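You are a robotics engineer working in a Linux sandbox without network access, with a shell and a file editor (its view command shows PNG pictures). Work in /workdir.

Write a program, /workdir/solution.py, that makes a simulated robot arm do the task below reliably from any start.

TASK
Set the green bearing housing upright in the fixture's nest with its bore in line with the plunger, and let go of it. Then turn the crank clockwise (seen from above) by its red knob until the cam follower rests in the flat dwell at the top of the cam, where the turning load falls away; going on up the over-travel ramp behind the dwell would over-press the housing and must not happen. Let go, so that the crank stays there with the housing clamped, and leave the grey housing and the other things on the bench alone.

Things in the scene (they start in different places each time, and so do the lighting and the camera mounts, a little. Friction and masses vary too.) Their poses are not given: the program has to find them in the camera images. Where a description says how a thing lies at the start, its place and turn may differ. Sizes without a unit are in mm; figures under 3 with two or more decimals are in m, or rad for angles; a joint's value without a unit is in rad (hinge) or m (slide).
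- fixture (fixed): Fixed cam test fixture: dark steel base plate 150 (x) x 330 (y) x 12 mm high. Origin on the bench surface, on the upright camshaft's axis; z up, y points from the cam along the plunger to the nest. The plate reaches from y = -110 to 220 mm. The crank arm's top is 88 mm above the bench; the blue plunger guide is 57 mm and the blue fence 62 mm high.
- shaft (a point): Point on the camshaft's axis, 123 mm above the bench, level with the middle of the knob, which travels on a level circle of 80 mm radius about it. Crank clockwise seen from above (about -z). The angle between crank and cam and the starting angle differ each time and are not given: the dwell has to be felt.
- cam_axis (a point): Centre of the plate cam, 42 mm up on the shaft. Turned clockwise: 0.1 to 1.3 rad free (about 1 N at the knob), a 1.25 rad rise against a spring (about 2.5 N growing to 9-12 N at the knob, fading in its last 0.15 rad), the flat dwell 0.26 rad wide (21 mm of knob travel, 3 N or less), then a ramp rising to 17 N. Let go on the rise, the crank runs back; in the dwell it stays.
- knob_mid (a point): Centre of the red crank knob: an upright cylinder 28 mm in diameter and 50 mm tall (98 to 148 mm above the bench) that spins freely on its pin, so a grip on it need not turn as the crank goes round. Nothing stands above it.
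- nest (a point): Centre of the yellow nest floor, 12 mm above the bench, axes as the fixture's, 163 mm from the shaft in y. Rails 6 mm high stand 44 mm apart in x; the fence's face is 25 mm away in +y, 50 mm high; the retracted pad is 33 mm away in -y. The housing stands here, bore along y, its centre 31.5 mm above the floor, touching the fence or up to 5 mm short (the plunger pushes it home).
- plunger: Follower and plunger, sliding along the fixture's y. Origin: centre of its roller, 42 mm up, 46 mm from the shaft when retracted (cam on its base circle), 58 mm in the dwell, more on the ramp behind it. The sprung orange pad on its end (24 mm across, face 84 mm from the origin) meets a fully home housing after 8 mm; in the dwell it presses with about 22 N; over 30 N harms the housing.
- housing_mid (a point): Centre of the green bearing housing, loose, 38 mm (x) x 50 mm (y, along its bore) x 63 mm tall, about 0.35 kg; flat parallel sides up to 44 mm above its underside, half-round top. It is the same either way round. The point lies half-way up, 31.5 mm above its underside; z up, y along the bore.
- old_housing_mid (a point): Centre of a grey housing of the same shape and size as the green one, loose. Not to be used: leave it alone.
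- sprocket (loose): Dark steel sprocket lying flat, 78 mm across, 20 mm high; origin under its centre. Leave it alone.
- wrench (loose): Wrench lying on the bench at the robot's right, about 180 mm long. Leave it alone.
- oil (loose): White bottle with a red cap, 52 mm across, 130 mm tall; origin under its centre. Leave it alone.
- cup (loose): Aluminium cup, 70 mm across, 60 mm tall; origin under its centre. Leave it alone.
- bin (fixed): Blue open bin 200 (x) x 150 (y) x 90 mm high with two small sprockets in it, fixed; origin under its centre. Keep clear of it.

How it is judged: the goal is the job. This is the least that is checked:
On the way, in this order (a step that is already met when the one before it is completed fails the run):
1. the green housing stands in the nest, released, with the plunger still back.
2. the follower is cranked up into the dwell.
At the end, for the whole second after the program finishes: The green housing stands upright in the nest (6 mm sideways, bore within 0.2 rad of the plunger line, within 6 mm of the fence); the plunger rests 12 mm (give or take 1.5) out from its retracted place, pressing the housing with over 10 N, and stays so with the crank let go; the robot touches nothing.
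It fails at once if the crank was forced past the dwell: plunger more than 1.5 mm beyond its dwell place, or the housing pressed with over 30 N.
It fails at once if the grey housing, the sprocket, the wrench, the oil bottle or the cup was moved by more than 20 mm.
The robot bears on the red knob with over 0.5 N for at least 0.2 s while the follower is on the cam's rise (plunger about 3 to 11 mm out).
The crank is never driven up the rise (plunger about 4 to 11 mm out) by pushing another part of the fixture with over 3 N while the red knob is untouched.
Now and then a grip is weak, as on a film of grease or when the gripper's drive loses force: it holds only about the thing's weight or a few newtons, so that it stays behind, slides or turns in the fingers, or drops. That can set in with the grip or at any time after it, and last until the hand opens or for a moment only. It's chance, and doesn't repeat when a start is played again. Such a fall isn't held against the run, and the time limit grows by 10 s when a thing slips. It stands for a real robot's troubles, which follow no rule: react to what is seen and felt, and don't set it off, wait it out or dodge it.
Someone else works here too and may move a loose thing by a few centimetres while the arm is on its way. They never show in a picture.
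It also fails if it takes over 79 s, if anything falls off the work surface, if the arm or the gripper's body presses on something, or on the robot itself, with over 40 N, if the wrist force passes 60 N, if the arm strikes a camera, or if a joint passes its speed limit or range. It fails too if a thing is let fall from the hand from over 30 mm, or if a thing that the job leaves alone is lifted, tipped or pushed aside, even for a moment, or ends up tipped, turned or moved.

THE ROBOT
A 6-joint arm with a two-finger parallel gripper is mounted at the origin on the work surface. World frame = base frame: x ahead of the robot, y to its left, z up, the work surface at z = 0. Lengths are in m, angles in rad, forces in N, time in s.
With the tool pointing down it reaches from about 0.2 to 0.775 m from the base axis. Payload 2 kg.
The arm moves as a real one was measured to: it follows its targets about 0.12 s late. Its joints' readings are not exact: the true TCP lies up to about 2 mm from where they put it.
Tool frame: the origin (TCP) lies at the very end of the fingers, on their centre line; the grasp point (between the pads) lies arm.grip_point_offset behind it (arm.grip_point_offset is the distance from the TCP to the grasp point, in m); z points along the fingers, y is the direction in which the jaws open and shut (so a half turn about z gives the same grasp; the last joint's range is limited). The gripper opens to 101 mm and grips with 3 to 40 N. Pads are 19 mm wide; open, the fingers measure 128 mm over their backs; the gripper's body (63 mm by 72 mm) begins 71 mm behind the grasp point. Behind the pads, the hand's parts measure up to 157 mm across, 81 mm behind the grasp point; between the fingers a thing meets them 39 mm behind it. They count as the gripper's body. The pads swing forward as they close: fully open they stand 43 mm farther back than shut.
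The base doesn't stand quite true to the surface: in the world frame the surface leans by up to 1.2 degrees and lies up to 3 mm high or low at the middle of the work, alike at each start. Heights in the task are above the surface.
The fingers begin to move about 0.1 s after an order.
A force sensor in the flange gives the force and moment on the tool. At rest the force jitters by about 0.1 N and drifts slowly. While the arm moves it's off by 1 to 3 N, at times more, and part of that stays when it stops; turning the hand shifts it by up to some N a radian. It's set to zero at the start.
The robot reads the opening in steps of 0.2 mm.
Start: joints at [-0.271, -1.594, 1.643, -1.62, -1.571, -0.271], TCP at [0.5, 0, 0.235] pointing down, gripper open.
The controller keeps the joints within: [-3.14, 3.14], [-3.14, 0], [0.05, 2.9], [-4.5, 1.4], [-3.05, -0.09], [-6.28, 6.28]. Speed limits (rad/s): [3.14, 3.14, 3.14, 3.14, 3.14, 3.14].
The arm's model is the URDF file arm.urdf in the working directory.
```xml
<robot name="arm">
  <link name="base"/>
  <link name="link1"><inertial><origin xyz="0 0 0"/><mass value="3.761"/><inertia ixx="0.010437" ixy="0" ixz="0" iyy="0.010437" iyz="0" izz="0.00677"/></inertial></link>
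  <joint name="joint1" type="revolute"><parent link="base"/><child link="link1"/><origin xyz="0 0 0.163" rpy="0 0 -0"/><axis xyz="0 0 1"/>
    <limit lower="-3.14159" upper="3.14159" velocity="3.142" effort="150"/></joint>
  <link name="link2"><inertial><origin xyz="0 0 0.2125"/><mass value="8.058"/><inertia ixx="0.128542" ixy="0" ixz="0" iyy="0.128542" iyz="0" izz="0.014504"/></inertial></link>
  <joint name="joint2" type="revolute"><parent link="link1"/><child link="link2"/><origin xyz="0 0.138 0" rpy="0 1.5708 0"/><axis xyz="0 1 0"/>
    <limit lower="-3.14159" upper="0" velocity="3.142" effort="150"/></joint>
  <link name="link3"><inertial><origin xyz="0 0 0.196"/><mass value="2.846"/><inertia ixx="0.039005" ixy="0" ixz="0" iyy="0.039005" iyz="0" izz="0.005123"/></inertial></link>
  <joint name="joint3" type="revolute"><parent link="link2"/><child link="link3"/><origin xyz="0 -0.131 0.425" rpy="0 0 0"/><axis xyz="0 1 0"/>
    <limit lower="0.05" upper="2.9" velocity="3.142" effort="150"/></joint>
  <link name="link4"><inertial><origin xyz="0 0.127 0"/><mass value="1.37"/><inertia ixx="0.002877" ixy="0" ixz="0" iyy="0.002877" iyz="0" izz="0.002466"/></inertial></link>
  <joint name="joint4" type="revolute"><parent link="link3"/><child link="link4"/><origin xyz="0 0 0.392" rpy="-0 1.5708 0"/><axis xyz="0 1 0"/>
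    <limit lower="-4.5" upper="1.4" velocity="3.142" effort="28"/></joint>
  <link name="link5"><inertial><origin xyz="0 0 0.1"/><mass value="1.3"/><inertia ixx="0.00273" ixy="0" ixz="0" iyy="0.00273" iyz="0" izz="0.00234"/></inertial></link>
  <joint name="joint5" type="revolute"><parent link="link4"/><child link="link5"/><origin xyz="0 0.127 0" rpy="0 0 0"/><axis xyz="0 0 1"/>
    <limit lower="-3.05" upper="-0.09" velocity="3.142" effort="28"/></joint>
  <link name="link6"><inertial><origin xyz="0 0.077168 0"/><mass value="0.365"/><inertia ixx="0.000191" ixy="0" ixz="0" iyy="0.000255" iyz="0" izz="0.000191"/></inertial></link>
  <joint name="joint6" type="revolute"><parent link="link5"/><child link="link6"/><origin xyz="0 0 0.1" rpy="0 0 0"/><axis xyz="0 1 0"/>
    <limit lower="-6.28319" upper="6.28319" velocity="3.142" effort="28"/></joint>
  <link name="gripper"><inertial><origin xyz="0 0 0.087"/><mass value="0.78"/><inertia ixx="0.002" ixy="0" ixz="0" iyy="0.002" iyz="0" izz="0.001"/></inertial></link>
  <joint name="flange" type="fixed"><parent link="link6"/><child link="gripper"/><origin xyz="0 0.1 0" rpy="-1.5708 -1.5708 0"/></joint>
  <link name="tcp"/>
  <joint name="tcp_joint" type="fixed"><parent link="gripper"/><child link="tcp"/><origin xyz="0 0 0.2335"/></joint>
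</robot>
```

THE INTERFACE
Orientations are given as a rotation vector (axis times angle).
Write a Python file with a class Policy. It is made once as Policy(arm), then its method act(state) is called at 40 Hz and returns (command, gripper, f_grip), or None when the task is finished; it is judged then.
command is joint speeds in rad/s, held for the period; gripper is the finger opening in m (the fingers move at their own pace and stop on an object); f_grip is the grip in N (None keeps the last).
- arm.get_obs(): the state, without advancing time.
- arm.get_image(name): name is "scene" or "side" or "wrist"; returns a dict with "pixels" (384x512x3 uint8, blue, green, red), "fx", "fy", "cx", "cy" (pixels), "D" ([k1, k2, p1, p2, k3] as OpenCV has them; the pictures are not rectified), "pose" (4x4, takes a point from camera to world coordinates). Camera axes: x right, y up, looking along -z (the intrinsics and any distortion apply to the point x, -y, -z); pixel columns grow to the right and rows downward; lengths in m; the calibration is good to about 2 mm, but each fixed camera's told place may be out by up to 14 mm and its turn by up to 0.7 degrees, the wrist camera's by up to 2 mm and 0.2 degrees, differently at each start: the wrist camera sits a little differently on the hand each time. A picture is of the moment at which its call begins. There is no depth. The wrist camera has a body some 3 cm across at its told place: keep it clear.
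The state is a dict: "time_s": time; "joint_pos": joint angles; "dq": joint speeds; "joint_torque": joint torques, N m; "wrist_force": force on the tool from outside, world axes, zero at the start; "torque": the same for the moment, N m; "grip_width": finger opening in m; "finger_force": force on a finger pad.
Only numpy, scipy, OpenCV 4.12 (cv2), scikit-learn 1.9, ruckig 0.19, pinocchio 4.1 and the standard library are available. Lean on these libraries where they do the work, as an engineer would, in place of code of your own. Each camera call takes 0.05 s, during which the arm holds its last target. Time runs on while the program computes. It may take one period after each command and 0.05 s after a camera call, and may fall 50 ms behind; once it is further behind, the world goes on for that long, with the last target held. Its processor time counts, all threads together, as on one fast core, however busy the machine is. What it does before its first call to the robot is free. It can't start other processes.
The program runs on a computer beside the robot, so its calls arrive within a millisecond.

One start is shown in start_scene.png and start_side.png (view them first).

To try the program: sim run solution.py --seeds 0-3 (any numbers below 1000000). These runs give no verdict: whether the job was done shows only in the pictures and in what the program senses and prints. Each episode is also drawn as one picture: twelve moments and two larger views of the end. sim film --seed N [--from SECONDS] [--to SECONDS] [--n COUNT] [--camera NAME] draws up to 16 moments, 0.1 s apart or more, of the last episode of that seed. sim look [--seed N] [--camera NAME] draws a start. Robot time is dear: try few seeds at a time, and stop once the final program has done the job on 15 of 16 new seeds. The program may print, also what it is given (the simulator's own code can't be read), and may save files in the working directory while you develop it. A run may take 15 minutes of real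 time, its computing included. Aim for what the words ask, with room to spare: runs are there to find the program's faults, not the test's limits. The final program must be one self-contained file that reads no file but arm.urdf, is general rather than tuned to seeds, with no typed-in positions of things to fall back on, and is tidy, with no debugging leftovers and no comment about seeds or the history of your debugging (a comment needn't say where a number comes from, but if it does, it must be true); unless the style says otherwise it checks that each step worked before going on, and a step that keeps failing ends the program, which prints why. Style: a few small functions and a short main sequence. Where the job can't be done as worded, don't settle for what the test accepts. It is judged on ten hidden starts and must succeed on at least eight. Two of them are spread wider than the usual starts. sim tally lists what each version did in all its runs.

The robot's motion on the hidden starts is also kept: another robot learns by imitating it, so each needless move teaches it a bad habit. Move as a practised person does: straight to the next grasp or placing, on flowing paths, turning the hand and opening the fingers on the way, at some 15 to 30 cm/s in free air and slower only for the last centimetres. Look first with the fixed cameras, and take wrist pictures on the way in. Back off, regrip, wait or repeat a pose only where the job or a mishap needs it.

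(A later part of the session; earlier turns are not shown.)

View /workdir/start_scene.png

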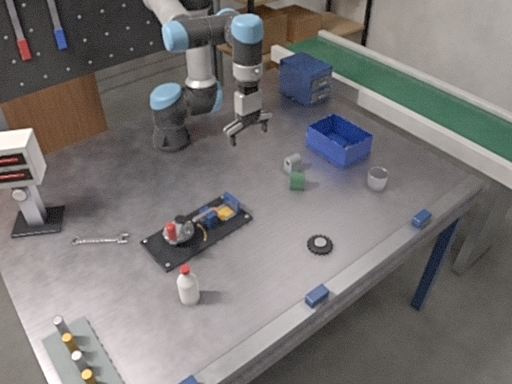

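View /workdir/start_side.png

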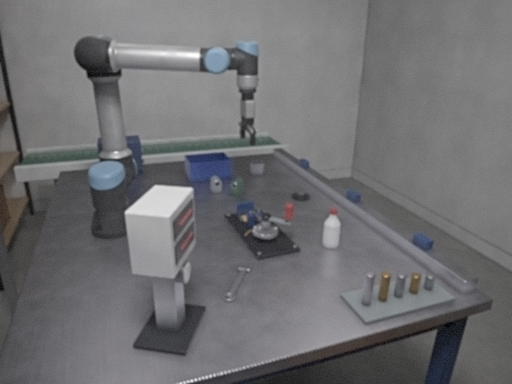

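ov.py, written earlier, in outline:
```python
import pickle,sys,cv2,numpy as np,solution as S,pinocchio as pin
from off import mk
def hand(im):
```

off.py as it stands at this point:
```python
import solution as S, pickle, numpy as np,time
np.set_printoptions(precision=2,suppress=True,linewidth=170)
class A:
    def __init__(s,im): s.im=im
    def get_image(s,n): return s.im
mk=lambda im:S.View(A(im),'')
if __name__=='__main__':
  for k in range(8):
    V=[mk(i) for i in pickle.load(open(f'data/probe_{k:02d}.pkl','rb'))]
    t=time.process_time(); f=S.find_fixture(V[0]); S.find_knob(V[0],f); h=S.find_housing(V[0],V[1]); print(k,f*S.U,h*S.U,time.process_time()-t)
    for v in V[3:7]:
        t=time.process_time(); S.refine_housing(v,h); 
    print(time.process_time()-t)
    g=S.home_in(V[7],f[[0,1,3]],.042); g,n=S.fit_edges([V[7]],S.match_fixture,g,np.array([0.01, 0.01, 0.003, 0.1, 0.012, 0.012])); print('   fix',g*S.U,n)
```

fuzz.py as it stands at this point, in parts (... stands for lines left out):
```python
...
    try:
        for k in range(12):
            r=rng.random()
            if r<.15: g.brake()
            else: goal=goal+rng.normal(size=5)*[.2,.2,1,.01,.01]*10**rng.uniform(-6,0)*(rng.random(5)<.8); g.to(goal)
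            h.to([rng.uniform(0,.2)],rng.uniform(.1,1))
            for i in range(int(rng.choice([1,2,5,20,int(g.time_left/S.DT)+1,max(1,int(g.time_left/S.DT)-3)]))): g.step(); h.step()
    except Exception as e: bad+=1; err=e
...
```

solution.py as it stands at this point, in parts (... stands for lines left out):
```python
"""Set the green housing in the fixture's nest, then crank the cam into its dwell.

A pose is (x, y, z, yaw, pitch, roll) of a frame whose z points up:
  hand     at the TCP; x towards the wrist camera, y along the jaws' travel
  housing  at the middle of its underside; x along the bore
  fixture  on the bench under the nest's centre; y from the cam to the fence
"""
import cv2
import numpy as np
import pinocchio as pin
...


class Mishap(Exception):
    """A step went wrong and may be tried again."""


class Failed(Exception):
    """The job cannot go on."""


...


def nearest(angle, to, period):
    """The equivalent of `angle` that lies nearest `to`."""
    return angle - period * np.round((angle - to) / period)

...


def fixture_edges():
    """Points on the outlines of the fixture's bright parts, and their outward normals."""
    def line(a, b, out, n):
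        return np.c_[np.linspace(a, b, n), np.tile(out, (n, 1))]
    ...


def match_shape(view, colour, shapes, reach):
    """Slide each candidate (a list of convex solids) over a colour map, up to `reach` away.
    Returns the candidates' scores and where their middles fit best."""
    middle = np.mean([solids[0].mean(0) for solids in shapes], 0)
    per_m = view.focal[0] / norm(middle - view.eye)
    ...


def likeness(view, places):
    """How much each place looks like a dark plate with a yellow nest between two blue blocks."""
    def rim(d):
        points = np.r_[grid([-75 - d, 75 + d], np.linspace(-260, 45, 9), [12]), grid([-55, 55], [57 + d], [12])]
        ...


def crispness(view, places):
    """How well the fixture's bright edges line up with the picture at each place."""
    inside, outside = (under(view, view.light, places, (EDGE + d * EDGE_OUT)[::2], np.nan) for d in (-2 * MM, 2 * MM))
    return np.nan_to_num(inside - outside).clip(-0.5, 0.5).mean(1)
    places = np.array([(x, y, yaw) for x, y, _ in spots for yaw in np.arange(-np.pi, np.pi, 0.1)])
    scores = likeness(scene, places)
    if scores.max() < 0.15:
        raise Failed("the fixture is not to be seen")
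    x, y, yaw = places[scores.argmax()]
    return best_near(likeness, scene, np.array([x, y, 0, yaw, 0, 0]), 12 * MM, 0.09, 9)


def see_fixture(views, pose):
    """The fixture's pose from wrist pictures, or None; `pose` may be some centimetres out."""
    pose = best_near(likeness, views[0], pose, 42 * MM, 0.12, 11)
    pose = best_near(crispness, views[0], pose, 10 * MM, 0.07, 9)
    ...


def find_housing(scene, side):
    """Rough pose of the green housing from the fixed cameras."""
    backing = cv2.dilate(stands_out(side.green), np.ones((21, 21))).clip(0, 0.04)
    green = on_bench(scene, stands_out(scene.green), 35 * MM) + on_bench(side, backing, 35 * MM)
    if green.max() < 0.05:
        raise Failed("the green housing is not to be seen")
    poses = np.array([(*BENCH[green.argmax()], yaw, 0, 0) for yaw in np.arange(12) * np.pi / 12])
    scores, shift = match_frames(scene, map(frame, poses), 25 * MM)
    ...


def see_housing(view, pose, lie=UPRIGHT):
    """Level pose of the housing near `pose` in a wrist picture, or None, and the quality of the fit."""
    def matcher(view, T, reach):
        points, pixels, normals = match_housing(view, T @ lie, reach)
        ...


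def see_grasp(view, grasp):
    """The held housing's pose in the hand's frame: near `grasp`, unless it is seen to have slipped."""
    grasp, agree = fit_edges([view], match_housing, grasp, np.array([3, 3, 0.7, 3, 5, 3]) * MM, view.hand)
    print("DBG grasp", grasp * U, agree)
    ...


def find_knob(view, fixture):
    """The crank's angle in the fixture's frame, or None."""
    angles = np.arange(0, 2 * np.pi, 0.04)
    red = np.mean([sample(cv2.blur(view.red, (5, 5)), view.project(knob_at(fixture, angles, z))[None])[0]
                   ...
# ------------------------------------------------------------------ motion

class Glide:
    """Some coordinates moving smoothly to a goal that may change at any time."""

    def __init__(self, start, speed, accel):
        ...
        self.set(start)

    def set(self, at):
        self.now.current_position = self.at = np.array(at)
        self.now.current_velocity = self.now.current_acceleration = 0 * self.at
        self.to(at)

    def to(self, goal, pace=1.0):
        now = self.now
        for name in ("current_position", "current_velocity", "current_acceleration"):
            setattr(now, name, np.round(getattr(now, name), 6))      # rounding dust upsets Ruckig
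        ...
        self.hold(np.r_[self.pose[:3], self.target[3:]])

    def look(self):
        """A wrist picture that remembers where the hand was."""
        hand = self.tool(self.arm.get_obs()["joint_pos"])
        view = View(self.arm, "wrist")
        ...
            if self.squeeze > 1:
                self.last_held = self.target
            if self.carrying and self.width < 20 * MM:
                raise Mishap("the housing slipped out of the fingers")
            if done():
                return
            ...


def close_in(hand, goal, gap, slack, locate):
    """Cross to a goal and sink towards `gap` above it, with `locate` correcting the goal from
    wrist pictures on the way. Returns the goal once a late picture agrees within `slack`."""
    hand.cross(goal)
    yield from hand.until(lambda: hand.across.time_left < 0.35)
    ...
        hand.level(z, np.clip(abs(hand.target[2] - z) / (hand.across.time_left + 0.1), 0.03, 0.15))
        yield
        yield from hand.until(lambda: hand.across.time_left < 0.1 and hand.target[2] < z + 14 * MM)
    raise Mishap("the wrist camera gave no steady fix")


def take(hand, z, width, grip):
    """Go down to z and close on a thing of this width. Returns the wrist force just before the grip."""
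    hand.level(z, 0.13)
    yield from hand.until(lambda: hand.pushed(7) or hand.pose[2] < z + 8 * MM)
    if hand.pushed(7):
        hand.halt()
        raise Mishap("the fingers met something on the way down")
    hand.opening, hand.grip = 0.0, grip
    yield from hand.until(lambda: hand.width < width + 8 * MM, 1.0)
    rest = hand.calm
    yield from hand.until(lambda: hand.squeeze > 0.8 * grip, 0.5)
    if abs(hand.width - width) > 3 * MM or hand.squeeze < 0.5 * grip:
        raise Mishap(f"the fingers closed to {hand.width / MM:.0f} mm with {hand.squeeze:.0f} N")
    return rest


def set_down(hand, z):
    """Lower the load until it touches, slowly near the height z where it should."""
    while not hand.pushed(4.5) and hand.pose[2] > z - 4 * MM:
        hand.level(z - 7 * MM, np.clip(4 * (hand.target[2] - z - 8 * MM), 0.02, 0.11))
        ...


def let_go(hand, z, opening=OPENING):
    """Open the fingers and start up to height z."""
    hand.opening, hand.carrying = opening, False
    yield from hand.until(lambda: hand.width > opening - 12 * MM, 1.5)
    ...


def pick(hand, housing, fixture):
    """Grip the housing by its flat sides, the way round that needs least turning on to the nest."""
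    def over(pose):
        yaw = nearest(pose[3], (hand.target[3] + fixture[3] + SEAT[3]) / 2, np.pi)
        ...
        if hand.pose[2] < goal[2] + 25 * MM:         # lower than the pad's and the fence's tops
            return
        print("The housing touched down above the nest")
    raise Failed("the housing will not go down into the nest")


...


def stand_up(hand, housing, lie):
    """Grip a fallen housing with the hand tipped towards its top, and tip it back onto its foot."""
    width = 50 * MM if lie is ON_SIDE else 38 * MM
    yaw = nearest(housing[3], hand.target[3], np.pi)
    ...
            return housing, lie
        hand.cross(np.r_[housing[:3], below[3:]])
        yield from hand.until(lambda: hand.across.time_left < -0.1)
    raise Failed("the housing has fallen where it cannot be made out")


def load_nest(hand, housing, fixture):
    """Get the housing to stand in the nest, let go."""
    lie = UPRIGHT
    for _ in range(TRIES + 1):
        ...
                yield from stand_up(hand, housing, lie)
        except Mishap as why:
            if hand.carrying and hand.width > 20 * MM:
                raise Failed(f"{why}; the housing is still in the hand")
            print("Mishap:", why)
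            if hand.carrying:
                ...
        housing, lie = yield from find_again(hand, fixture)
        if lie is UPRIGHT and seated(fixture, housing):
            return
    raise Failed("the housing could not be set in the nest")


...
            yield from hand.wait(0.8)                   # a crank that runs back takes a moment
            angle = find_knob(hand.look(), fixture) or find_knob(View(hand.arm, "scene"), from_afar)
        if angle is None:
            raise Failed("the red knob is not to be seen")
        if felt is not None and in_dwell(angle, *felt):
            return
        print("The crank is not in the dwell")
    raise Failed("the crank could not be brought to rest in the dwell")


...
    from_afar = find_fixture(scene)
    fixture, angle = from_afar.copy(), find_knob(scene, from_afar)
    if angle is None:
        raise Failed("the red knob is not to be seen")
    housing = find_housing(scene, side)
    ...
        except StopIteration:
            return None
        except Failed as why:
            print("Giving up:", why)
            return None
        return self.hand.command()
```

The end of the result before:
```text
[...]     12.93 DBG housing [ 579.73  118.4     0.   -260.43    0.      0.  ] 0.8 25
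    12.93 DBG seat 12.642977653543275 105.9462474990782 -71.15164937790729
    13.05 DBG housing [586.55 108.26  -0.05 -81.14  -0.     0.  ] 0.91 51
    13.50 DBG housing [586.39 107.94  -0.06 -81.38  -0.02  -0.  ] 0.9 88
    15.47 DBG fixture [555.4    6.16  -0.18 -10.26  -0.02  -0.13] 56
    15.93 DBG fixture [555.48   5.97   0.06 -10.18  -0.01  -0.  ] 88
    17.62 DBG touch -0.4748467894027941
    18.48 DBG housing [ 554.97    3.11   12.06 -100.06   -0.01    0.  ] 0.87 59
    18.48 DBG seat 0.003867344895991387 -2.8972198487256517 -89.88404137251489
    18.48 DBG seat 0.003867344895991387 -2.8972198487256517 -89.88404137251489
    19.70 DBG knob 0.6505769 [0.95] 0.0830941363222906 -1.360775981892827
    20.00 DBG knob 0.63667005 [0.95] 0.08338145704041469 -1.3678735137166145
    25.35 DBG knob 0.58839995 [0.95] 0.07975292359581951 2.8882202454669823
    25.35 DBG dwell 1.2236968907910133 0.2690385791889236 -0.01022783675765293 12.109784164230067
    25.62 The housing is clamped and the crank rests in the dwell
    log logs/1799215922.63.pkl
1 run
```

```bash
cd /workdir; python3 - <<'E'
import pickle,glob,cv2,numpy as np,solution as S,vis
from ov import *
S.print=lambda *a:None
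for k in range(8):
    o=pickle.load(open(f'data/probe_{k:02d}.pkl','rb')); v=vis.View(o[4]); m=(v.blue>.3); m[:,150:]=0
    P=np.argwhere(m)[:,::-1]; print('bin foot y',np.percentile(v.at_height(P,0.004)[:,1],.3).round(3))
for f in sorted(glob.glob('logs/*')+glob.glob('old/17992155*')+glob.glob('old/17992157*')):
    L=pickle.load(open(f,'rb')); X=[a for t,a in L['msg'] if a[0]=='DBG fixture']; ts=[t for t,a in L['msg'] if a[0]=='DBG seat']
    if not X or not ts: continue
    F=S.frame(X[-1][1]/S.U); im=min([i for i in L['images'] if i['name']=='wrist'],key=lambda i:abs(i['st']['time_s']-ts[-1])); v=mk(im)
    h,_=S.see_housing(v,S.pose_of(F@S.frame(S.SEAT))); r=S.pose_of(np.linalg.inv(F)@S.frame(h))
    out=[S.fit_edges([v],S.match_housing,r+d,np.array([5,5,2,100,20,150])*1e-3,F) for d in (np.zeros(6),np.array([.006,0,.003,0,0,.15]),np.array([-.006,0,.003,0,0,-.15]))]
    print(r[:4]*S.U[:4],[((p*S.U)[[0,2,5]],n) for p,n in out])
E
```

```text
bin foot y 0.401
bin foot y 0.4
bin foot y 0.401
bin foot y 0.399
bin foot y 0.398
bin foot y 0.4
bin foot y 0.443
bin foot y 0.401
[  0.09  -1.79  12.05 -90.07] [(array([ 0.11, 13.81,  0.1 ]), 71), (array([ 4.23, 15.  ,  5.55]), 64), (array([-3.36, 13.89, -4.63]), 67)]
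[ -0.18  -2.73  12.03 -89.17] [(array([ 0.75, 14.52,  1.1 ]), 60), (array([ 3.61, 15.87,  5.37]), 56), (array([-4.26, 14.14, -5.86]), 66)]
[  0.45  -2.58  12.04 -90.05] [(array([ 0.93, 13.85,  0.74]), 63), (array([ 4.38, 15.  ,  5.31]), 65), (array([-3.  , 14.38, -4.57]), 64)]
[ -0.02  -2.93  12.06 -89.87] [(array([ 2.24, 14.34,  2.95]), 66), (array([ 3.68, 15.31,  4.96]), 67), (array([-3.52, 14.45, -5.07]), 71)]
[  0.41  -2.04  12.01 -89.86] [(array([ 0.42, 12.82, -0.03]), 64), (array([ 3.43, 13.41,  3.79]), 64), (array([-3.32, 14.85, -4.82]), 63)]
[  0.44  -2.35  12.06 -90.77] [(array([ 0.02, 14.47, -0.06]), 72), (array([ 4.27, 14.59,  5.78]), 65), (array([-3.54, 13.98, -5.12]), 73)]
[  0.14  -2.46  12.02 -89.64] [(array([-0.07, 12.55, -0.22]), 74), (array([ 4.32, 13.77,  6.49]), 72), (array([-3.89, 13.16, -5.49]), 76)]
[  0.24  -2.05  12.05 -89.5 ] [(array([ 0.66, 15.33,  0.36]), 73), (array([ 3.33, 16.07,  3.81]), 71), (array([-3.  , 15.52, -4.5 ]), 71)]
[ -0.32  -2.26  12.05 -89.19] [(array([-0.16, 15.08, -0.03]), 63), (array([ 4.19, 15.69,  6.  ]), 64), (array([-3.78, 14.78, -5.22]), 63)]
[  0.16  -2.85  12.05 -89.47] [(array([ 0.48, 14.6 ,  0.27]), 65), (array([ 4.33, 15.53,  5.68]), 67), (array([-3.42, 14.8 , -5.  ]), 65)]
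[ -0.1   -1.13  12.03 -89.38] [(array([ 0.44, 15.67,  0.28]), 60), (array([ 3.28, 17.16,  4.25]), 60), (array([-3.74, 16.54, -5.59]), 60)]
```

```bash
cd /workdir; cp solution.py v_debug.py; cat > solution.py <<'E'
"""Set the green housing in the fixture's nest, then crank the cam into its dwell.

Everything is in the bench's frame. A pose is (x, y, z, yaw, pitch, roll) of one of these frames, z up:
  hand     at the TCP; x towards the wrist camera, y along the jaws' travel
  housing  at the middle of its underside; x along the bore
  fixture  on the bench under the nest's centre; y from the cam to the fence
The steps are generators that yield once per control period; job() is the main sequence.
"""
import cv2
import numpy as np
import pinocchio as pin
import ruckig
from numpy.linalg import inv, norm
from scipy.optimize import least_squares
from scipy.spatial.transform import Rotation

cv2.setNumThreads(1)
MM, DT, TRIES = 1e-3, 0.025, 4
OPENING = 57 * MM
OVER_HOUSINGS, OVER_KNOB = 125 * MM, 172 * MM             # travel heights of the TCP
GRASP = np.array([0, 0, -19 * MM, 0, 0, 0])               # the held housing in the hand's frame
SEAT = np.array([0, -3 * MM, 12 * MM, -np.pi / 2, 0, 0])  # the seated housing in the fixture's frame
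SHAFT = np.array([0, -163 * MM, 0])
CRANK, KNOB_FOOT, KNOB_TOP = 80 * MM, 98 * MM, 148 * MM


class Mishap(Exception):
    """A step went wrong and may be tried again."""


class Failed(Exception):
    """The job cannot go on."""


# ------------------------------------------------------------------------------------------ geometry

def frame(pose):
    T = np.eye(4)
    T[:3, :3], T[:3, 3] = pin.rpy.rpyToMatrix(*pose[:2:-1]), pose[:3]
    return T


def pose_of(T):
    return np.r_[T[:3, 3], Rotation.from_matrix(T[:3, :3]).as_euler("ZYX")]


def apply(T, points):
    return points @ T[:3, :3].T + T[:3, 3]


def nearest(angle, to, period=2 * np.pi):
    """The equivalent of `angle` that lies nearest `to`."""
    return angle - period * np.round((angle - to) / period)


def grid(*axes):
    return np.stack(np.meshgrid(*axes, indexing="ij"), -1).reshape(-1, len(axes))


def circle(angles):
    return np.stack([np.cos(angles), np.sin(angles), 0 * angles], -1)


def fixture_edges():
    """Points on the outlines of the fixture's bright parts, and their outward normals."""
    def line(a, b, out, n):
        return np.c_[np.linspace(a, b, n), np.tile(out, (n, 1))]

    def arc(centre, radius, angles):                      # a negative radius faces inwards
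        return np.c_[centre + abs(radius) * circle(angles), np.sign(radius) * circle(angles)]

    parts = [line((-18, -25, 12), (18, -25, 12), (0, -1, 0), 8)]                                # nest floor
    for s in (-1, 1):
        parts += [line((32 * s, -16, 18), (32 * s, 20, 18), (s, 0, 0), 8),                      # rail
                  line((25 * s, -18.5, 18), (29 * s, -18.5, 18), (0, -1, 0), 2),
                  line((24.5 * s, -74, 57), (24.5 * s, -52, 57), (s, 0, 0), 5),                 # guide
                  line((10 * s, -48, 57), (21 * s, -48, 57), (0, 1, 0), 3),
                  line((10 * s, -77, 57), (21 * s, -77, 57), (0, -1, 0), 3),
                  line((6 * s, -105, 60), (6 * s, -80, 60), (s, 0, 0), 6)]                      # plunger
        parts += [arc((62 * s, y, 17), 6, np.arange(12) * np.pi / 6) for y in (42.5, -258.3)]   # bolts
        parts += [arc((0, -163, 12.4), r, np.pi / 2 + s * np.linspace(0.25, 0.8, 6))            # yellow arc
                  for r in (70.3, -67.6)]
    edges = np.vstack(parts)
    return edges[:, :3] * MM, edges[:, 3:]


def knob_at(fixture, angles, height):
    return apply(frame(fixture), SHAFT + CRANK * circle(np.asarray(angles)) + (0, 0, height))


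def floor_under(fixture, pose):
    """Height of the bench, or of the fixture's plate, under a pose."""
    x, y, _ = apply(inv(frame(fixture)), pose[:3])
    return SEAT[2] if abs(x) < 75 * MM and -273 * MM < y < 57 * MM else 0.0


FLIP = np.diag([1.0, -1, -1, 1])
TO_BENCH = inv(frame([0, 0, 6.3 * MM, 0, 0.0113, 0.0118]))  # the bench's lean, measured with the wrist camera
SPOTS = grid(np.arange(0.2, 0.82, 0.008), np.arange(-0.48, 0.48, 0.008), [0])
SPOTS = SPOTS[norm(SPOTS, axis=1) < 0.82]                   # the bench within the arm's reach
EDGE, EDGE_OUT = fixture_edges()
BLOCKS = np.array([[(-37, 23, 0), (37, 39, 62)], [(-26, -79, 0), (26, -46, 56)],
                   [(-14, -42, 30), (14, -31, 54)]]) * MM   # boxes round the fence, the guide and the pad
RIM = circle(np.arange(16) * np.pi / 8)
RING = np.roll(RIM, 1, axis=1)
# The knob's and the housing's outlines show a little smaller than their nominal sizes.
KNOB = np.vstack([13.5 * RIM + (0, 0, z) for z in (3, 47)]) * MM
HOUSING = np.vstack([(x, 0, 44.5) + 18.5 * RING[:9] for x in (-24.1, 24.1)]
                    + [grid([-24.1, 24.1], [-18.5, 18.5], [0])]) * MM
# How the housing can lie, in a level frame under its middle; once fallen, its round top points along x.
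UPRIGHT = np.eye(4)
ON_END = frame([-31.5 * MM, 0, 25 * MM, 0, np.pi / 2, 0])
ON_SIDE = frame([-31.5 * MM, 0, 19 * MM, np.pi / 2, 0, np.pi / 2])


# -------------------------------------------------------------------------------------- image tools

class View:
    """One picture as logarithmic maps of brightness and of colour, with its camera."""

    def __init__(self, arm, name):
        image = arm.get_image(name)
        camera = TO_BENCH @ image["pose"] @ FLIP
        self.to_camera, self.eye = inv(camera), camera[:3, 3]
        self.focal, self.centre = np.array([[image["fx"], image["fy"]], [image["cx"], image["cy"]]])
        self.k1, self.k2 = image["D"][:2]
        b, g, r = cv2.split(cv2.log(cv2.GaussianBlur(np.float32(image["pixels"]), (0, 0), 0.8) + 12))
        self.light = np.maximum(np.maximum(b, g), r)
        b, r = (c - np.median((c - g)[::6, ::6]) for c in (b, r))       # most of the picture is grey
        self.red, self.green = r - np.maximum(g, b) - abs(g - b), g - np.maximum(r, b)
        self.blue, self.yellow = b - np.maximum(r, g), np.minimum(r, g) - b

    def project(self, points):
        p = apply(self.to_camera, points)
        xy = p[..., :2] / np.maximum(p[..., 2:], MM)
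        r2 = np.minimum((xy ** 2).sum(-1, keepdims=True), 1.5)
        return xy * (1 + self.k1 * r2 + self.k2 * r2 ** 2) * self.focal + self.centre

    def at(self, image, points, outside=0.0):
        return sample(image, self.project(points), outside)


def sample(image, pixels, outside=0.0):
    rows = np.float32(pixels).reshape(-1, pixels.shape[-2], 2)
    return cv2.remap(image, rows, None, cv2.INTER_LINEAR, borderValue=outside).reshape(pixels.shape[:-1])


def stands_out(colour):
    return cv2.blur(colour.clip(0), (5, 7)) - cv2.blur(colour.clip(0), (31, 31))


def match_shape(view, colour, shapes, reach):
    """Slide each candidate (a list of convex solids) over a colour map, up to `reach` away.
    Returns the candidates' scores and the level shift that suits the best one."""
    middle = np.mean([solids[0].mean(0) for solids in shapes], 0)
    origin, per_m = view.project(middle), view.focal[0] / norm(middle - view.eye)
    step = max(1.0, 1.6 * MM * per_m)
    size, margin = int(50 * MM * per_m / step), int(reach * per_m / step)
    span = np.arange(-size - margin, size + margin + 1) * step
    window = sample(colour, origin + np.stack(np.meshgrid(span, span), -1)).clip(0, 0.3)
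    scores, pixels = [], []
    for solids in shapes:
        template = np.zeros((2 * size + 1,) * 2, np.float32)
        for solid in solids:
            outline = cv2.convexHull(np.int32(16 * ((view.project(solid) - origin) / step + size)))
            template += cv2.fillConvexPoly(0 * template, outline, 1, shift=4)
        template = cv2.GaussianBlur(cv2.erode(template, np.ones((2, 2))), (0, 0), 1.5)
        template -= template.mean()
        _, best, _, at = cv2.minMaxLoc(cv2.matchTemplate(window, template / (norm(template) + 1e-6), cv2.TM_CCORR))
        scores.append(best / max(norm(window - window.mean()), 1.0))
        pixels.append(origin + (np.array(at) - margin + 0.5) * step)
    pixel = pixels[np.argmax(scores)]
    shift = least_squares(lambda xy: view.project(middle + (*xy, 0)) - pixel, np.zeros(2), method="lm").x
    return np.array(scores), np.r_[shift, 0]


def snap(view, points, pixels, normals, reach, strength):
    """Move outline pixels along their normals to the strongest edge, dropping those that find none."""
    steps = np.arange(-reach - 1, reach + 1.1, 0.5)
    along = pixels[:, None] + steps[:, None] * normals[:, None]
    light, green = (sample(image, along, np.nan) for image in (view.light, view.green))
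    edge = np.nan_to_num(strength(light[:, :-4] - light[:, 4:], green[:, :-4] - green[:, 4:]))
    k = edge.argmax(1).clip(1, edge.shape[1] - 2)
    a, b, c = (edge[np.arange(len(k)), k + i] for i in (-1, 0, 1))
    shift = steps[k + 2] + 0.25 * (a - c) / np.minimum(a - 2 * b + c, -1e-6)
    found = (b > 0.12) & (b >= a) & (b >= c)
    return points[found], (pixels + shift[:, None] * normals)[found], normals[found]


def fit_edges(views, matcher, pose, spread, base=np.eye(4)):
    """Refine a pose (in the frame `base`) on edges; `spread` says how far it may be out, in mm and mrad.
    Returns it with the number of edge points that agree with it."""
    def misses(p):
        T = base @ frame(p)
        return np.concatenate([((view.project(apply(T, points)) - pixels) * normals).sum(1)
                               for view, points, pixels, normals in matches])

    def cost(p):
        r = misses(p) * 4 / reach
        return np.r_[np.sign(r) * np.sqrt(np.log1p(r ** 2)), (p - prior) / MM / spread]

    prior = pose
    for reach in (6, 3, 2):
        matches = [(view, *matcher(view, base @ frame(pose), reach)) for view in views]
        pose = least_squares(cost, pose, x_scale=[MM] * 3 + [0.02] * 3, max_nfev=6).x
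    return pose, (abs(misses(pose)) < 1).sum()


# ------------------------------------------------------------------------------- seeing the fixture

def placed(places, points):
    """The fixture's points at each of many places (x, y, yaw)."""
    (x, y, z), c, s = points.T, np.cos(places[:, 2:]), np.sin(places[:, 2:])
    return np.stack([places[:, :1] + c * x - s * y, places[:, 1:2] + s * x + c * y, 0 * c + z], -1)


def likeness(view, places):
    """How much each place looks like a dark plate with a yellow nest between two blue blocks."""
    def rim(d):
        points = np.r_[grid([-75 - d, 75 + d], np.linspace(-260, 45, 9), [12]), grid([-55, 55], [57 + d], [12])]
        return view.at(view.light, placed(places, points * MM), np.nan)

    blue = np.r_[grid([-28, 0, 28], [31], [60]), grid([-16, 16], [-70, -56], [57])] * MM
    yellow = grid([-17, 17], [-20, 0, 15], [12]) * MM
    return (np.nan_to_num(rim(12) - rim(-4)).clip(-0.3, 0.3).mean(1)
            + view.at(view.blue, placed(places, blue)).clip(0, 0.2).mean(1)
            + view.at(view.yellow, placed(places, yellow)).clip(0, 0.3).mean(1))


def crispness(view, places):
    """How well the fixture's bright edges line up with the picture at each place."""
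    inside, outside = (view.at(view.light, placed(places, (EDGE + d * MM * EDGE_OUT)[::2]), np.nan) for d in (-2, 2))
    return np.nan_to_num(inside - outside).clip(-0.5, 0.5).mean(1)


def best_near(score, view, pose, shift, turn, steps):
    shifts = np.linspace(-shift, shift, steps)
    places = pose[[0, 1, 3]] + grid(shifts, shifts, np.linspace(-turn, turn, 7))
    x, y, yaw = places[score(view, places).argmax()]
    return np.array([x, y, 0, yaw, 0, 0])


def match_fixture(view, T, reach):
    sight = apply(inv(T), view.eye) - EDGE
    t = (BLOCKS[:, :, None] - EDGE) / np.where(sight == 0, 1e-9, sight)
    enter, leave = t.min(1).max(-1), t.max(1).min(-1)
    behind_block = ((enter < leave) & (leave > 0)).any(0)
    side_shows = ((sight * EDGE_OUT).sum(1) > 20 * MM) & (EDGE[:, 2] > 17.5 * MM)
    pixels = view.project(apply(T, EDGE))
    behind_hand = (pixels[:, 1] > 160) & (abs(pixels[:, 0] - view.centre[0]) < pixels[:, 1] - 100)
    along = view.project(apply(T, EDGE + MM * np.cross(EDGE_OUT, (0, 0, 1)))) - pixels
    normals = along[:, ::-1] * (1, -1) / norm(along, axis=1, keepdims=True)
    pixels[behind_block | side_shows | behind_hand] = -99           # off the picture, where no edge is found
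    return snap(view, EDGE, pixels, normals, reach, lambda light, _: light)


def find_fixture(scene):
    """Rough pose of the fixture from the scene camera."""
    yellow = scene.at(stands_out(scene.yellow), SPOTS + (0, 0, SEAT[2]))
    places = np.array([(x, y, yaw) for x, y, _ in SPOTS[np.argsort(yellow)[-60:]]
                       for yaw in np.arange(-np.pi, np.pi, 0.1)])
    scores = likeness(scene, places)
    if scores.max() < 0.15:
        raise Failed("the fixture is not to be seen")
    x, y, yaw = places[scores.argmax()]
    return best_near(likeness, scene, np.array([x, y, 0, yaw, 0, 0]), 12 * MM, 0.09, 9)


def see_fixture(views, pose):
    """The fixture's pose from wrist pictures, or None; `pose` may be some centimetres out."""
    pose = best_near(likeness, views[0], pose, 42 * MM, 0.12, 11)
    pose = best_near(crispness, views[0], pose, 10 * MM, 0.07, 9)
    pose, agree = fit_edges(views, match_fixture, pose, (10, 10, 0.7, 100, 2, 2))
    return pose if agree > 10 + 15 * len(views) else None


def see_knob(view, fixture):
    """The crank's angle in the fixture's frame, or None."""
    angles, red = np.arange(0, 2 * np.pi, 0.04), cv2.blur(view.red, (5, 5))
    ring = np.mean([view.at(red, knob_at(fixture, angles, z * MM)) for z in (110, 125, 140)], 0)
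    foot = knob_at(fixture, angles[ring.argmax()], KNOB_FOOT)
    (score,), shift = match_shape(view, view.red, [[KNOB + foot]], 25 * MM)
    x, y, _ = apply(inv(frame(fixture)), foot + shift) - SHAFT
    return np.arctan2(y, x) if ring.max() > 0.06 and score > 0.6 and abs(np.hypot(x, y) - CRANK) < 20 * MM else None


# ------------------------------------------------------------------------------- seeing the housing

def housing_outline(view, T):
    """Points evenly spread round the housing's outline, their pixels and their outward normals."""
    corners = view.project(apply(T, HOUSING))
    hull = cv2.convexHull(np.float32(corners), returnPoints=False)[:, 0]
    sides = corners[np.roll(hull, -1)] - corners[hull]
    lengths = norm(sides, axis=1)
    ends = np.r_[0, lengths.cumsum()]
    side, part = np.divmod(np.interp(np.arange(0.5, 72) / 72 * ends[-1], ends, range(len(ends))), 1)
    side, part = side.astype(int), part[:, None]
    points = HOUSING[hull[side]] * (1 - part) + HOUSING[np.roll(hull, -1)[side]] * part
    return points, view.project(apply(T, points)), (sides[:, ::-1] * (1, -1) / lengths[:, None])[side]


def match_housing(view, T, reach):
    matches = [snap(view, *housing_outline(view, T), reach, lambda light, green: abs(light).clip(0, 0.6) + 4 * green)]
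    eye = apply(inv(T), view.eye)
    if abs(eye[0]) - 25 * MM > 0.2 * norm(eye):                     # the bright ring round the bore shows
        for radius, strength in ((13, lambda light, green: light - 4 * green), (8.8, lambda light, _: -light)):
            points = ((np.sign(eye[0]) * 25.7, 0, 44.3) + radius * RING) * MM
            pixels = view.project(apply(T, points))
            normals = (np.roll(pixels, 1, 0) - np.roll(pixels, -1, 0))[:, ::-1] * (1, -1)
            normals *= np.sign(normals[0] @ (pixels[0] - pixels.mean(0))) / norm(normals, axis=1, keepdims=True)
            matches.append(snap(view, points, pixels, normals, reach, strength))
    return [np.concatenate(part) for part in zip(*matches)]


def match_green(view, frames, reach):
    """Match housing frames to the green in a picture, their upper parts counting double."""
    solids = [apply(T, HOUSING) for T in frames]
    tops = [np.c_[solid[:, :2], solid[:, 2].clip(solid[:, 2].max() - 18 * MM)] for solid in solids]
    return match_shape(view, view.green, list(zip(solids, tops)), reach)


def find_housing(scene, side):
    """Rough pose of the green housing from the fixed cameras."""
    backing = cv2.dilate(stands_out(side.green), np.ones((21, 21))).clip(0, 0.04)
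    middles = SPOTS + (0, 0, 35 * MM)
    green = scene.at(stands_out(scene.green), middles) + side.at(backing, middles)
    if green.max() < 0.05:
        raise Failed("the green housing is not to be seen")
    poses = np.array([(*SPOTS[green.argmax()], yaw, 0, 0) for yaw in np.arange(12) * np.pi / 12])
    scores, shift = match_green(scene, map(frame, poses), 25 * MM)
    poses[:, :3] += shift
    nudges = grid(*[np.arange(-2, 2.1, 0.5)] * 2)[:, None]
    for i, pose in enumerate(poses):
        _, pixels, normals = housing_outline(scene, frame(pose))
        inside, outside = (sample(scene.light, pixels + nudges + d * normals) for d in (-0.8, 0.8))
        scores[i] += np.sqrt(abs(outside - inside)).mean(1).max()
    return poses[scores.argmax()]


def see_housing(view, pose, lie=UPRIGHT):
    """Level pose of the housing near `pose` in a wrist picture, or None, and the quality of the fit."""
    def matcher(view, T, reach):
        points, pixels, normals = match_housing(view, T @ lie, reach)
        return apply(lie, points), pixels, normals

    n = 5 if lie is UPRIGHT else 10
    for turns, reach in ((np.arange(-n, n) * np.pi / 10, 70 * MM), (np.linspace(-0.3, 0.3, 7), 10 * MM)):
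        scores, shift = match_green(view, [frame(pose + (0, 0, 0, turn, 0, 0)) @ lie for turn in turns], reach)
        pose = pose + np.r_[shift, turns[scores.argmax()], 0, 0]
    pose, agree = fit_edges([view], matcher, pose, (10, 10, 0.1, 200, 1, 1))
    score = scores.max()
    return (pose, agree * score ** 3) if score > 0.7 and agree * score > 28 else (None, 0.0)


def see_grasp(view, grasp):
    """The held housing's pose in the hand's frame: near `grasp`, unless it is seen to have slipped."""
    grasp, agree = fit_edges([view], match_housing, grasp, (3, 3, 0.7, 3, 5, 3), view.hand)
    if agree >= 60:
        return grasp
    slips = [GRASP + (0, 0, -down, 0, tip, 0) for down in np.arange(5) * 7 * MM for tip in (-0.25, 0, 0.25)]
    scores, shift = match_green(view, [view.hand @ frame(slip) for slip in slips], 12 * MM)
    start = slips[scores.argmax()] + np.r_[shift @ view.hand[:3, :3], 0, 0, 0]
    slid, better = fit_edges([view], match_housing, start, (10, 3, 10, 3, 200, 3), view.hand)
    return slid if better > agree + 12 else grasp


# -------------------------------------------------------------------------------------------- motion

class Glide:
    """Some coordinates moving smoothly to a goal that may change at any time."""

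    def __init__(self, start, speed, accel):
        n = len(start)
        self.otg, self.now, self.next = ruckig.Ruckig(n, DT), ruckig.InputParameter(n), ruckig.OutputParameter(n)
        self.now.max_acceleration, self.now.max_jerk = accel, 7 * np.array(accel)
        self.now.synchronization = ruckig.Synchronization.Phase
        self.speed = speed
        self.set(start)

    def set(self, at):
        self.now.current_position = self.at = np.array(at)
        self.now.current_velocity = self.now.current_acceleration = 0 * self.at
        self.to(at)

    def to(self, goal, speed=None):
        for name in ("current_position", "current_velocity", "current_acceleration"):
            setattr(self.now, name, np.round(getattr(self.now, name), 6))   # Ruckig rejects near-zero moves
        self.now.target_position, self.now.max_velocity = np.round(goal, 6), speed or self.speed
        path = ruckig.Trajectory(len(self.at))
        self.otg.calculate(self.now, path)
        self.time_left = path.duration

    def step(self):
        self.otg.update(self.now, self.next)
        self.next.pass_to_input(self.now)
        self.at, self.time_left = np.array(self.next.new_position), self.time_left - DT


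class Hand:
    """The arm as a hand that glides across the bench and, independently, up and down."""
    ACROSS = [0, 1, 3, 4, 5]

    def __init__(self, arm):
        self.model = pin.buildModelFromUrdf("arm.urdf")
        self.data, self.tcp = self.model.createData(), self.model.getFrameId("tcp")
        self.arm, state = arm, arm.get_obs()
        self.q, self.opening, self.grip = np.array(state["joint_pos"]), OPENING, None
        self.force, self.calm = np.zeros(3), np.zeros(3)
        self.carrying, self.last_held = False, None
        self.sense(state)
        self.across = Glide(self.pose[self.ACROSS], [0.23, 0.23, 1.7, 1, 1], [0.7, 0.7, 5, 3, 3])
        self.height = Glide(self.pose[2:3], [0.2], [0.9])

    def tool(self, q):
        pin.framesForwardKinematics(self.model, self.data, np.asarray(q))
        return self.data.oMf[self.tcp].homogeneous

    def measured(self, state):
        return TO_BENCH @ self.tool(state["joint_pos"]) @ FLIP

    def sense(self, state):
        self.pose, self.width, self.squeeze = pose_of(self.measured(state)), state["grip_width"], state["finger_force"]
        self.force = self.force + 0.6 * (state["wrist_force"] - self.force)
        self.calm = self.calm + 0.1 * (self.force - self.calm)      # follows the sensor's wandering offset

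    def command(self):
        self.across.step()
        self.height.step()
        goal, q = inv(TO_BENCH) @ frame(self.target) @ FLIP, self.q
        for _ in range(2):
            T = self.tool(q)
            error = np.r_[goal[:3, 3] - T[:3, 3], pin.log3(goal[:3, :3] @ T[:3, :3].T)]
            J = pin.computeFrameJacobian(self.model, self.data, q, self.tcp, pin.LOCAL_WORLD_ALIGNED)
            q = q + np.linalg.solve(J, error)
        speeds = ((q - self.q) / DT).clip(-2.6, 2.6)
        self.q = self.q + speeds * DT
        return speeds, self.opening, self.grip

    @property
    def target(self):
        return np.insert(self.across.at, 2, self.height.at)

    def cross(self, pose):
        self.across.to(pose[self.ACROSS])

    def level(self, z, speed=0.2):
        self.height.to([z], [speed])

    def hold(self, pose):
        self.across.set(pose[self.ACROSS])
        self.height.set(pose[2:3])

    def halt(self):
        """Stop where the hand is, which is behind its target."""
        self.hold(np.r_[self.pose[:3], self.target[3:]])

    def look(self):
        """A wrist picture that remembers where the hand was."""
        hand = self.measured(self.arm.get_obs())
        view = View(self.arm, "wrist")
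        view.hand = hand
        return view

    def pushed(self, newtons):
        return self.force[2] - self.calm[2] > newtons

    def until(self, done, limit=8.0):
        for _ in range(round(limit / DT)):
            if self.squeeze > 1:
                self.last_held = self.target
            if self.carrying and self.width < 20 * MM:
                raise Mishap("the housing slipped out of the fingers")
            if done():
                return
            yield

    def wait(self, seconds):
        yield from self.until(lambda: False, seconds)

    def arrive(self):
        yield from self.until(lambda: max(self.across.time_left, self.height.time_left) < -0.05)


def close_in(hand, goal, gap, slack, locate):
    """Cross to a goal and sink towards `gap` above it, with `locate` correcting the goal from
    wrist pictures on the way. Returns the goal once a late picture agrees within `slack`."""
    hand.cross(goal)
    yield from hand.until(lambda: hand.across.time_left < 0.35)
    for look in range(TRIES + 1):
        seen = locate(hand.look(), goal)
        if seen is None:
            yield from hand.wait(np.clip(hand.across.time_left, 0.1, 0.4))
            continue
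        change, goal = norm((seen - goal)[:4] * (1, 1, 0, 0.03)), seen
        hand.cross(goal)
        if look and change < slack:
            return goal
        z = goal[2] + gap
        hand.level(z, np.clip(abs(hand.target[2] - z) / (hand.across.time_left + 0.1), 0.03, 0.15))
        yield
        yield from hand.until(lambda: hand.across.time_left < 0.1 and hand.target[2] < z + 14 * MM)
    raise Mishap("the wrist camera gave no steady fix")


def take(hand, z, width, grip):
    """Go down to z and close on a thing of this width. Returns the wrist force just before the grip."""
    hand.level(z, 0.13)
    yield from hand.until(lambda: hand.pushed(7) or hand.pose[2] < z + 8 * MM)
    if hand.pushed(7):
        hand.halt()
        raise Mishap("the fingers met something on the way down")
    hand.opening, hand.grip = 0.0, grip
    yield from hand.until(lambda: hand.width < width + 8 * MM, 1.0)
    rest = hand.calm
    yield from hand.until(lambda: hand.squeeze > 0.8 * grip, 0.5)
    if abs(hand.width - width) > 3 * MM or hand.squeeze < 0.5 * grip:
        raise Mishap(f"the fingers closed to {hand.width / MM:.0f} mm with {hand.squeeze:.0f} N")
    return rest


def set_down(hand, z):
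    """Lower the load until it touches, slowly near the height z where it should."""
    while not hand.pushed(4.5) and hand.target[2] > z - 6.5 * MM:
        hand.level(z - 7 * MM, np.clip(4 * (hand.target[2] - z - 8 * MM), 0.02, 0.11))
        yield from hand.wait(DT)
    hand.halt()


def let_go(hand, z, opening=OPENING):
    """Open the fingers and start up to height z."""
    hand.opening, hand.carrying = opening, False
    yield from hand.until(lambda: hand.width > opening - 12 * MM, 1.5)
    hand.level(z)


# ---------------------------------------------------------------------------------- loading the nest

def pick(hand, housing, fixture):
    """Grip the housing by its flat sides, the way round that needs least turning on to the nest."""
    def over(pose):
        yaw = nearest(pose[3], (hand.target[3] + fixture[3] + SEAT[3]) / 2, np.pi)
        return np.r_[pose[:3] - GRASP[:3], yaw, 0, 0]

    def locate(view, goal):
        seen, _ = see_housing(view, goal + GRASP)
        return None if seen is None else over(seen)

    hand.cross(over(housing))
    hand.level(0.1, np.clip(abs(hand.target[2] - OVER_HOUSINGS) / (hand.across.time_left + DT), 0.03, 0.2))
    goal = yield from close_in(hand, over(housing), 55 * MM, 7 * MM, locate)
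    yield from take(hand, goal[2], 38 * MM, 18.0)
    hand.carrying = True


def place(hand, fixture):
    """Carry the housing to the nest and set it down; `fixture` is refined in place on the way."""
    grasp, views = GRASP, []

    def over_nest():
        goal = pose_of(frame(fixture) @ frame(SEAT) @ inv(frame(grasp)))
        goal[3] = nearest(goal[3], hand.target[3])
        return goal

    def locate(view, _):
        nonlocal grasp
        pose = see_fixture(views + [view], fixture)
        if pose is None:
            return None
        fixture[:], views[:], grasp = pose, views[:1] + [view], see_grasp(view, grasp)
        return over_nest()

    for allowed in (3.5 * MM, 3.5 * MM, 25 * MM):       # at last, anything below the pad's top will do
        hand.level(OVER_HOUSINGS)
        yield from hand.until(lambda: hand.target[2] > 70 * MM)
        goal = yield from close_in(hand, over_nest(), 60 * MM, 2 * MM, locate)
        yield from set_down(hand, goal[2])
        if hand.pose[2] > goal[2] + allowed:            # it is on a rail, or has slid down in the fingers
            grasp = see_grasp(hand.look(), grasp)
        if hand.pose[2] < over_nest()[2] + allowed:
            return
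        print("Mishap: the housing touched down above the nest's floor")
    raise Failed("the housing will not go down into the nest")


def stand_up(hand, housing, lie):
    """Grip a fallen housing with the hand tipped towards its top, and tip it back onto its foot."""
    def around(height, pitch):
        middle = frame([*housing[:2], housing[2] + height, yaw, pitch, 0])
        return np.r_[apply(middle, np.array([0, 0, -10 * MM])), yaw, pitch, 0]

    width, yaw = 50 * MM if lie is ON_SIDE else 38 * MM, nearest(housing[3], hand.target[3], np.pi)
    tip = 0.62 * np.cos(yaw - housing[3])
    lying, standing = around(lie[2, 3], tip), around(37 * MM, -tip)
    hand.opening = width + 20 * MM
    hand.cross(lying)
    yield from hand.until(lambda: hand.across.time_left < 0.2)
    yield from take(hand, lying[2], width, 30.0)
    hand.carrying = True
    hand.level(housing[2] + 50 * MM)
    yield from hand.until(lambda: hand.height.time_left < 0.2)
    hand.cross(standing)
    yield from hand.arrive()
    yield from set_down(hand, standing[2])
    yield from let_go(hand, OVER_HOUSINGS, width + 20 * MM)
    yield from hand.until(lambda: hand.target[2] > 80 * MM)
    hand.opening = OPENING
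    hand.cross(around(0, 0))
    yield from hand.arrive()


def seated(fixture, housing):
    x, y, _, yaw = pose_of(inv(frame(fixture)) @ frame(housing))[:4]
    if abs(x) > 2.5 * MM or not -5.5 * MM < y < 3 * MM or abs(np.cos(yaw)) > 0.15:
        return False
    print(f"The housing stands in the nest, {abs(x) / MM:.1f} mm off centre and {-y / MM:.1f} mm from the fence")
    return True


def find_again(hand, fixture):
    """The housing's pose and lie, looking under the hand first and then from afar; None if it is seated."""
    for _ in range(TRIES):
        view, below = hand.look(), np.r_[hand.pose[:2], floor_under(fixture, hand.pose), hand.target[3], 0, 0]
        housing, quality = see_housing(view, below)
        if housing is not None and seated(fixture, housing):
            return None
        fits = [(housing, quality, UPRIGHT)] + [(*see_housing(view, below, lie), lie) for lie in (ON_END, ON_SIDE)]
        housing, _, lie = max(fits, key=lambda fit: fit[1])
        if housing is None:
            housing = find_housing(View(hand.arm, "scene"), View(hand.arm, "side"))
            hand.level(OVER_KNOB)
        elif norm(housing[:2] - below[:2]) < 20 * MM:
            return housing, lie
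        hand.cross(np.r_[housing[:3], below[3:]])
        yield from hand.arrive()
    raise Failed("the housing has fallen where it cannot be made out")


def load_nest(hand, housing, fixture):
    """Get the housing to stand in the nest, let go."""
    lie = UPRIGHT
    for _ in range(TRIES + 1):
        try:
            if lie is UPRIGHT:
                yield from pick(hand, housing, fixture)
                yield from place(hand, fixture)
                yield from let_go(hand, OVER_KNOB)
                yield from hand.until(lambda: hand.target[2] > OVER_HOUSINGS)
            else:
                yield from stand_up(hand, housing, lie)
        except Mishap as why:
            if hand.carrying and hand.width > 20 * MM:
                raise Failed(f"{why}; the housing is still in the hand")
            print("Mishap:", why)
            if hand.carrying:
                hand.cross(hand.last_held)
            yield from let_go(hand, OVER_HOUSINGS)
            yield from hand.arrive()
        found = yield from find_again(hand, fixture)
        if found is None:
            return
        housing, lie = found
    raise Failed("the housing could not be set in the nest")


# ------------------------------------------------------------------------------------------ cranking

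def take_knob(hand, fixture, angle):
    """Grip the knob, the pads square to where the load will be high. Returns the resting wrist force."""
    def over(at):
        return None if at is None else np.r_[knob_at(fixture, at, KNOB_FOOT + 9 * MM), yaw, 0, 0]

    yaw = nearest(fixture[3] + angle - 1.7, hand.target[3], np.pi)
    hand.level(OVER_KNOB)
    yield from hand.until(lambda: hand.target[2] > KNOB_TOP - 20 * MM)
    goal = yield from close_in(hand, over(angle), 45 * MM, 5 * MM, lambda view, _: over(see_knob(view, fixture)))
    return (yield from take(hand, goal[2], 27.5 * MM, 30.0))


def turn_crank(hand, fixture, rest):
    """Crank clockwise until the load has fallen away, and on to the dwell's middle. The hand does not turn,
    which keeps the force sensor's offset steady, and gives way radially and vertically.
    Returns the crank's angles and the loads felt at them."""
    F, attitude, width = frame(fixture), hand.target[3:], hand.width
    x, y, z = apply(inv(F), hand.target[:3]) - SHAFT
    radius, start = np.hypot(x, y), np.arctan2(y, x)
    turn, slow = Glide([start], [0.95], [4.0]), [0.58]
    turn.to([start - 3.2])
    felt, peak, low = [], 0.0, None
    while turn.time_left > -0.1:
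        x, y, _ = apply(inv(F), hand.pose[:3]) - SHAFT
        angle, force = nearest(np.arctan2(y, x), turn.at[0]), (hand.force - rest) @ F[:3, :3]
        load = force @ circle(angle + np.pi / 2) if angle < start - 0.03 else 0.0   # skip the jolt of closing
        felt.append((angle, load))
        if abs(hand.width - width) > 3 * MM or load > 19 or (low is not None and load > low + 4):
            print(f"Mishap: stopped cranking at {load:.0f} N with the fingers {hand.width / MM:.0f} mm apart")
            hand.halt()
            break
        if low is not None:
            low = min(low, load)
        elif peak > 5.5 and load < peak - max(3.5, 0.4 * peak):     # half-way through the fade
            low = load
            turn.to([angle - 0.18], slow)
        elif peak < 4 <= load:                                      # the rise has begun
            turn.to([start - 3.2], slow)
        peak = max(peak, load)
        turn.step()
        strain = np.array([force @ circle(angle), force[2]])
        radius, z = (radius, z) + (strain - strain.clip(-2, 2)) * (1.2, 0.6) * MM * DT
        hand.hold(np.r_[apply(F, SHAFT + radius * circle(turn.at[0]) + (0, 0, z)), attitude])
        yield
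    return np.array(felt).T


def in_dwell(angle, angles, loads):
    """A crank that was let go stays at the end of the rise that was felt only if it is in the dwell."""
    angle, foot, top = nearest(angle, angles[-1] + 2), angles[np.argmax(loads > 4)], angles[loads.argmax()]
    if loads.max() < 5.5 or angle > top + 0.15 or angle > foot - 0.35:
        return False
    print(f"The crank rests in the dwell, {top - angle:.2f} rad past the load's peak of {loads.max():.1f} N")
    return True


def clamp(hand, fixture, angle, from_afar):
    """Get the crank to rest in the dwell, let go. `from_afar` is the fixture as the scene camera sees it."""
    felt = None
    for _ in range(TRIES):
        try:
            rest = yield from take_knob(hand, fixture, angle)
            felt = yield from turn_crank(hand, fixture, rest)
        except Mishap as why:
            print("Mishap:", why)
        yield from let_go(hand, OVER_KNOB)
        yield from hand.until(lambda: hand.pose[2] > KNOB_TOP + 10 * MM)
        angle = see_knob(hand.look(), fixture)
        if felt is None or angle is None or abs(nearest(angle - felt[0, -1], 0)) > 0.07:
            yield from hand.wait(0.8)                   # a crank that runs back takes a moment
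            angle = see_knob(hand.look(), fixture) or see_knob(View(hand.arm, "scene"), from_afar)
        if angle is None:
            raise Failed("the red knob is not to be seen")
        if felt is not None and in_dwell(angle, *felt):
            return
        print("Mishap: the crank is not in the dwell")
    raise Failed("the crank could not be brought to rest in the dwell")


# ------------------------------------------------------------------------------------------- the job

def job(hand):
    scene, side = View(hand.arm, "scene"), View(hand.arm, "side")
    from_afar, housing = find_fixture(scene), find_housing(scene, side)
    fixture, angle = from_afar.copy(), see_knob(scene, from_afar)
    if angle is None:
        raise Failed("the red knob is not to be seen")
    yield from load_nest(hand, housing, fixture)
    yield from clamp(hand, fixture, angle, from_afar)
    yield from hand.arrive()


class Policy:
    def __init__(self, arm):
        self.hand = Hand(arm)
        self.steps = job(self.hand)

    def act(self, state):
        self.hand.sense(state)
        try:
            next(self.steps)
        except StopIteration:
            return None
        except Failed as why:
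            print("Giving up:", why)
            return None
        return self.hand.command()
E
awk 'length>120' solution.py; sed -i 's/S.LEVEL/S.TO_BENCH/' ov.py; python3 - <<'E'
import pickle,glob,numpy as np,solution as S,v_debug as D
from ov import *
from off import A
D.print=lambda *a:None
for f in sorted(glob.glob('logs/*')+glob.glob('old/17992155*')+glob.glob('old/17992157*')):
    L=pickle.load(open(f,'rb')); I=L['images']; out=[]
    for M,k in((S,S.see_knob),(D,D.find_knob)):
        V=[M.View(A(i),'') for i in I]; F=M.find_fixture(V[0]); h=M.find_housing(V[0],V[1]); r=[F,h,[k(V[0],F)],M.see_housing(V[3],h)[0]]
        J=[j for j,i in enumerate(I) if .03<i['st']['grip_width']<.04][-2:]
        r.append(M.see_fixture([V[j] for j in J],F)); V[J[1]].hand=hand(I[J[1]]); r.append(M.see_grasp(V[J[1]],M.GRASP)); r.append([k(V[-1],r[4])]); out.append(np.concatenate(r))
    print(abs(out[0]-out[1]).max())
E
sed -i 's/if r<.15: g.brake()/if r<.15: g.to(g.at)/; s/rng.uniform(.1,1))/[rng.uniform(.02,.2)])/' fuzz.py; python3 fuzz.py
```

```text
6.704818509206331e-10
1.3022359441868317e-09
7.976912463902863e-10
7.826385258185437e-10
9.579814719273827e-10
4.675545146361204e-10
5.200968358244629e-10
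7.223336538283998e-10
1.5634481570709138e-09
4.5502446255341056e-10
0
Traceback (most recent call last):
  File "<stdin>", line 10, in <module>
  File "/workdir/solution.py", line 280, in see_knob
    ring = np.mean([view.at(red, knob_at(fixture, angles, z * MM)) for z in (110, 125, 140)], 0)
                                 ~~~~~~~^^^^^^^^^^^^^^^^^^^^^^^^^
  File "/workdir/solution.py", line 88, in knob_at
    return apply(frame(fixture), SHAFT + CRANK * circle(np.asarray(angles)) + (0, 0, height))
                 ~~~~~^^^^^^^^^
  File "/workdir/solution.py", line 39, in frame
    T[:3, :3], T[:3, 3] = pin.rpy.rpyToMatrix(*pose[:2:-1]), pose[:3]
                                               ~~~~^^^^^^^
TypeError: 'NoneType' object is not subscriptable
```

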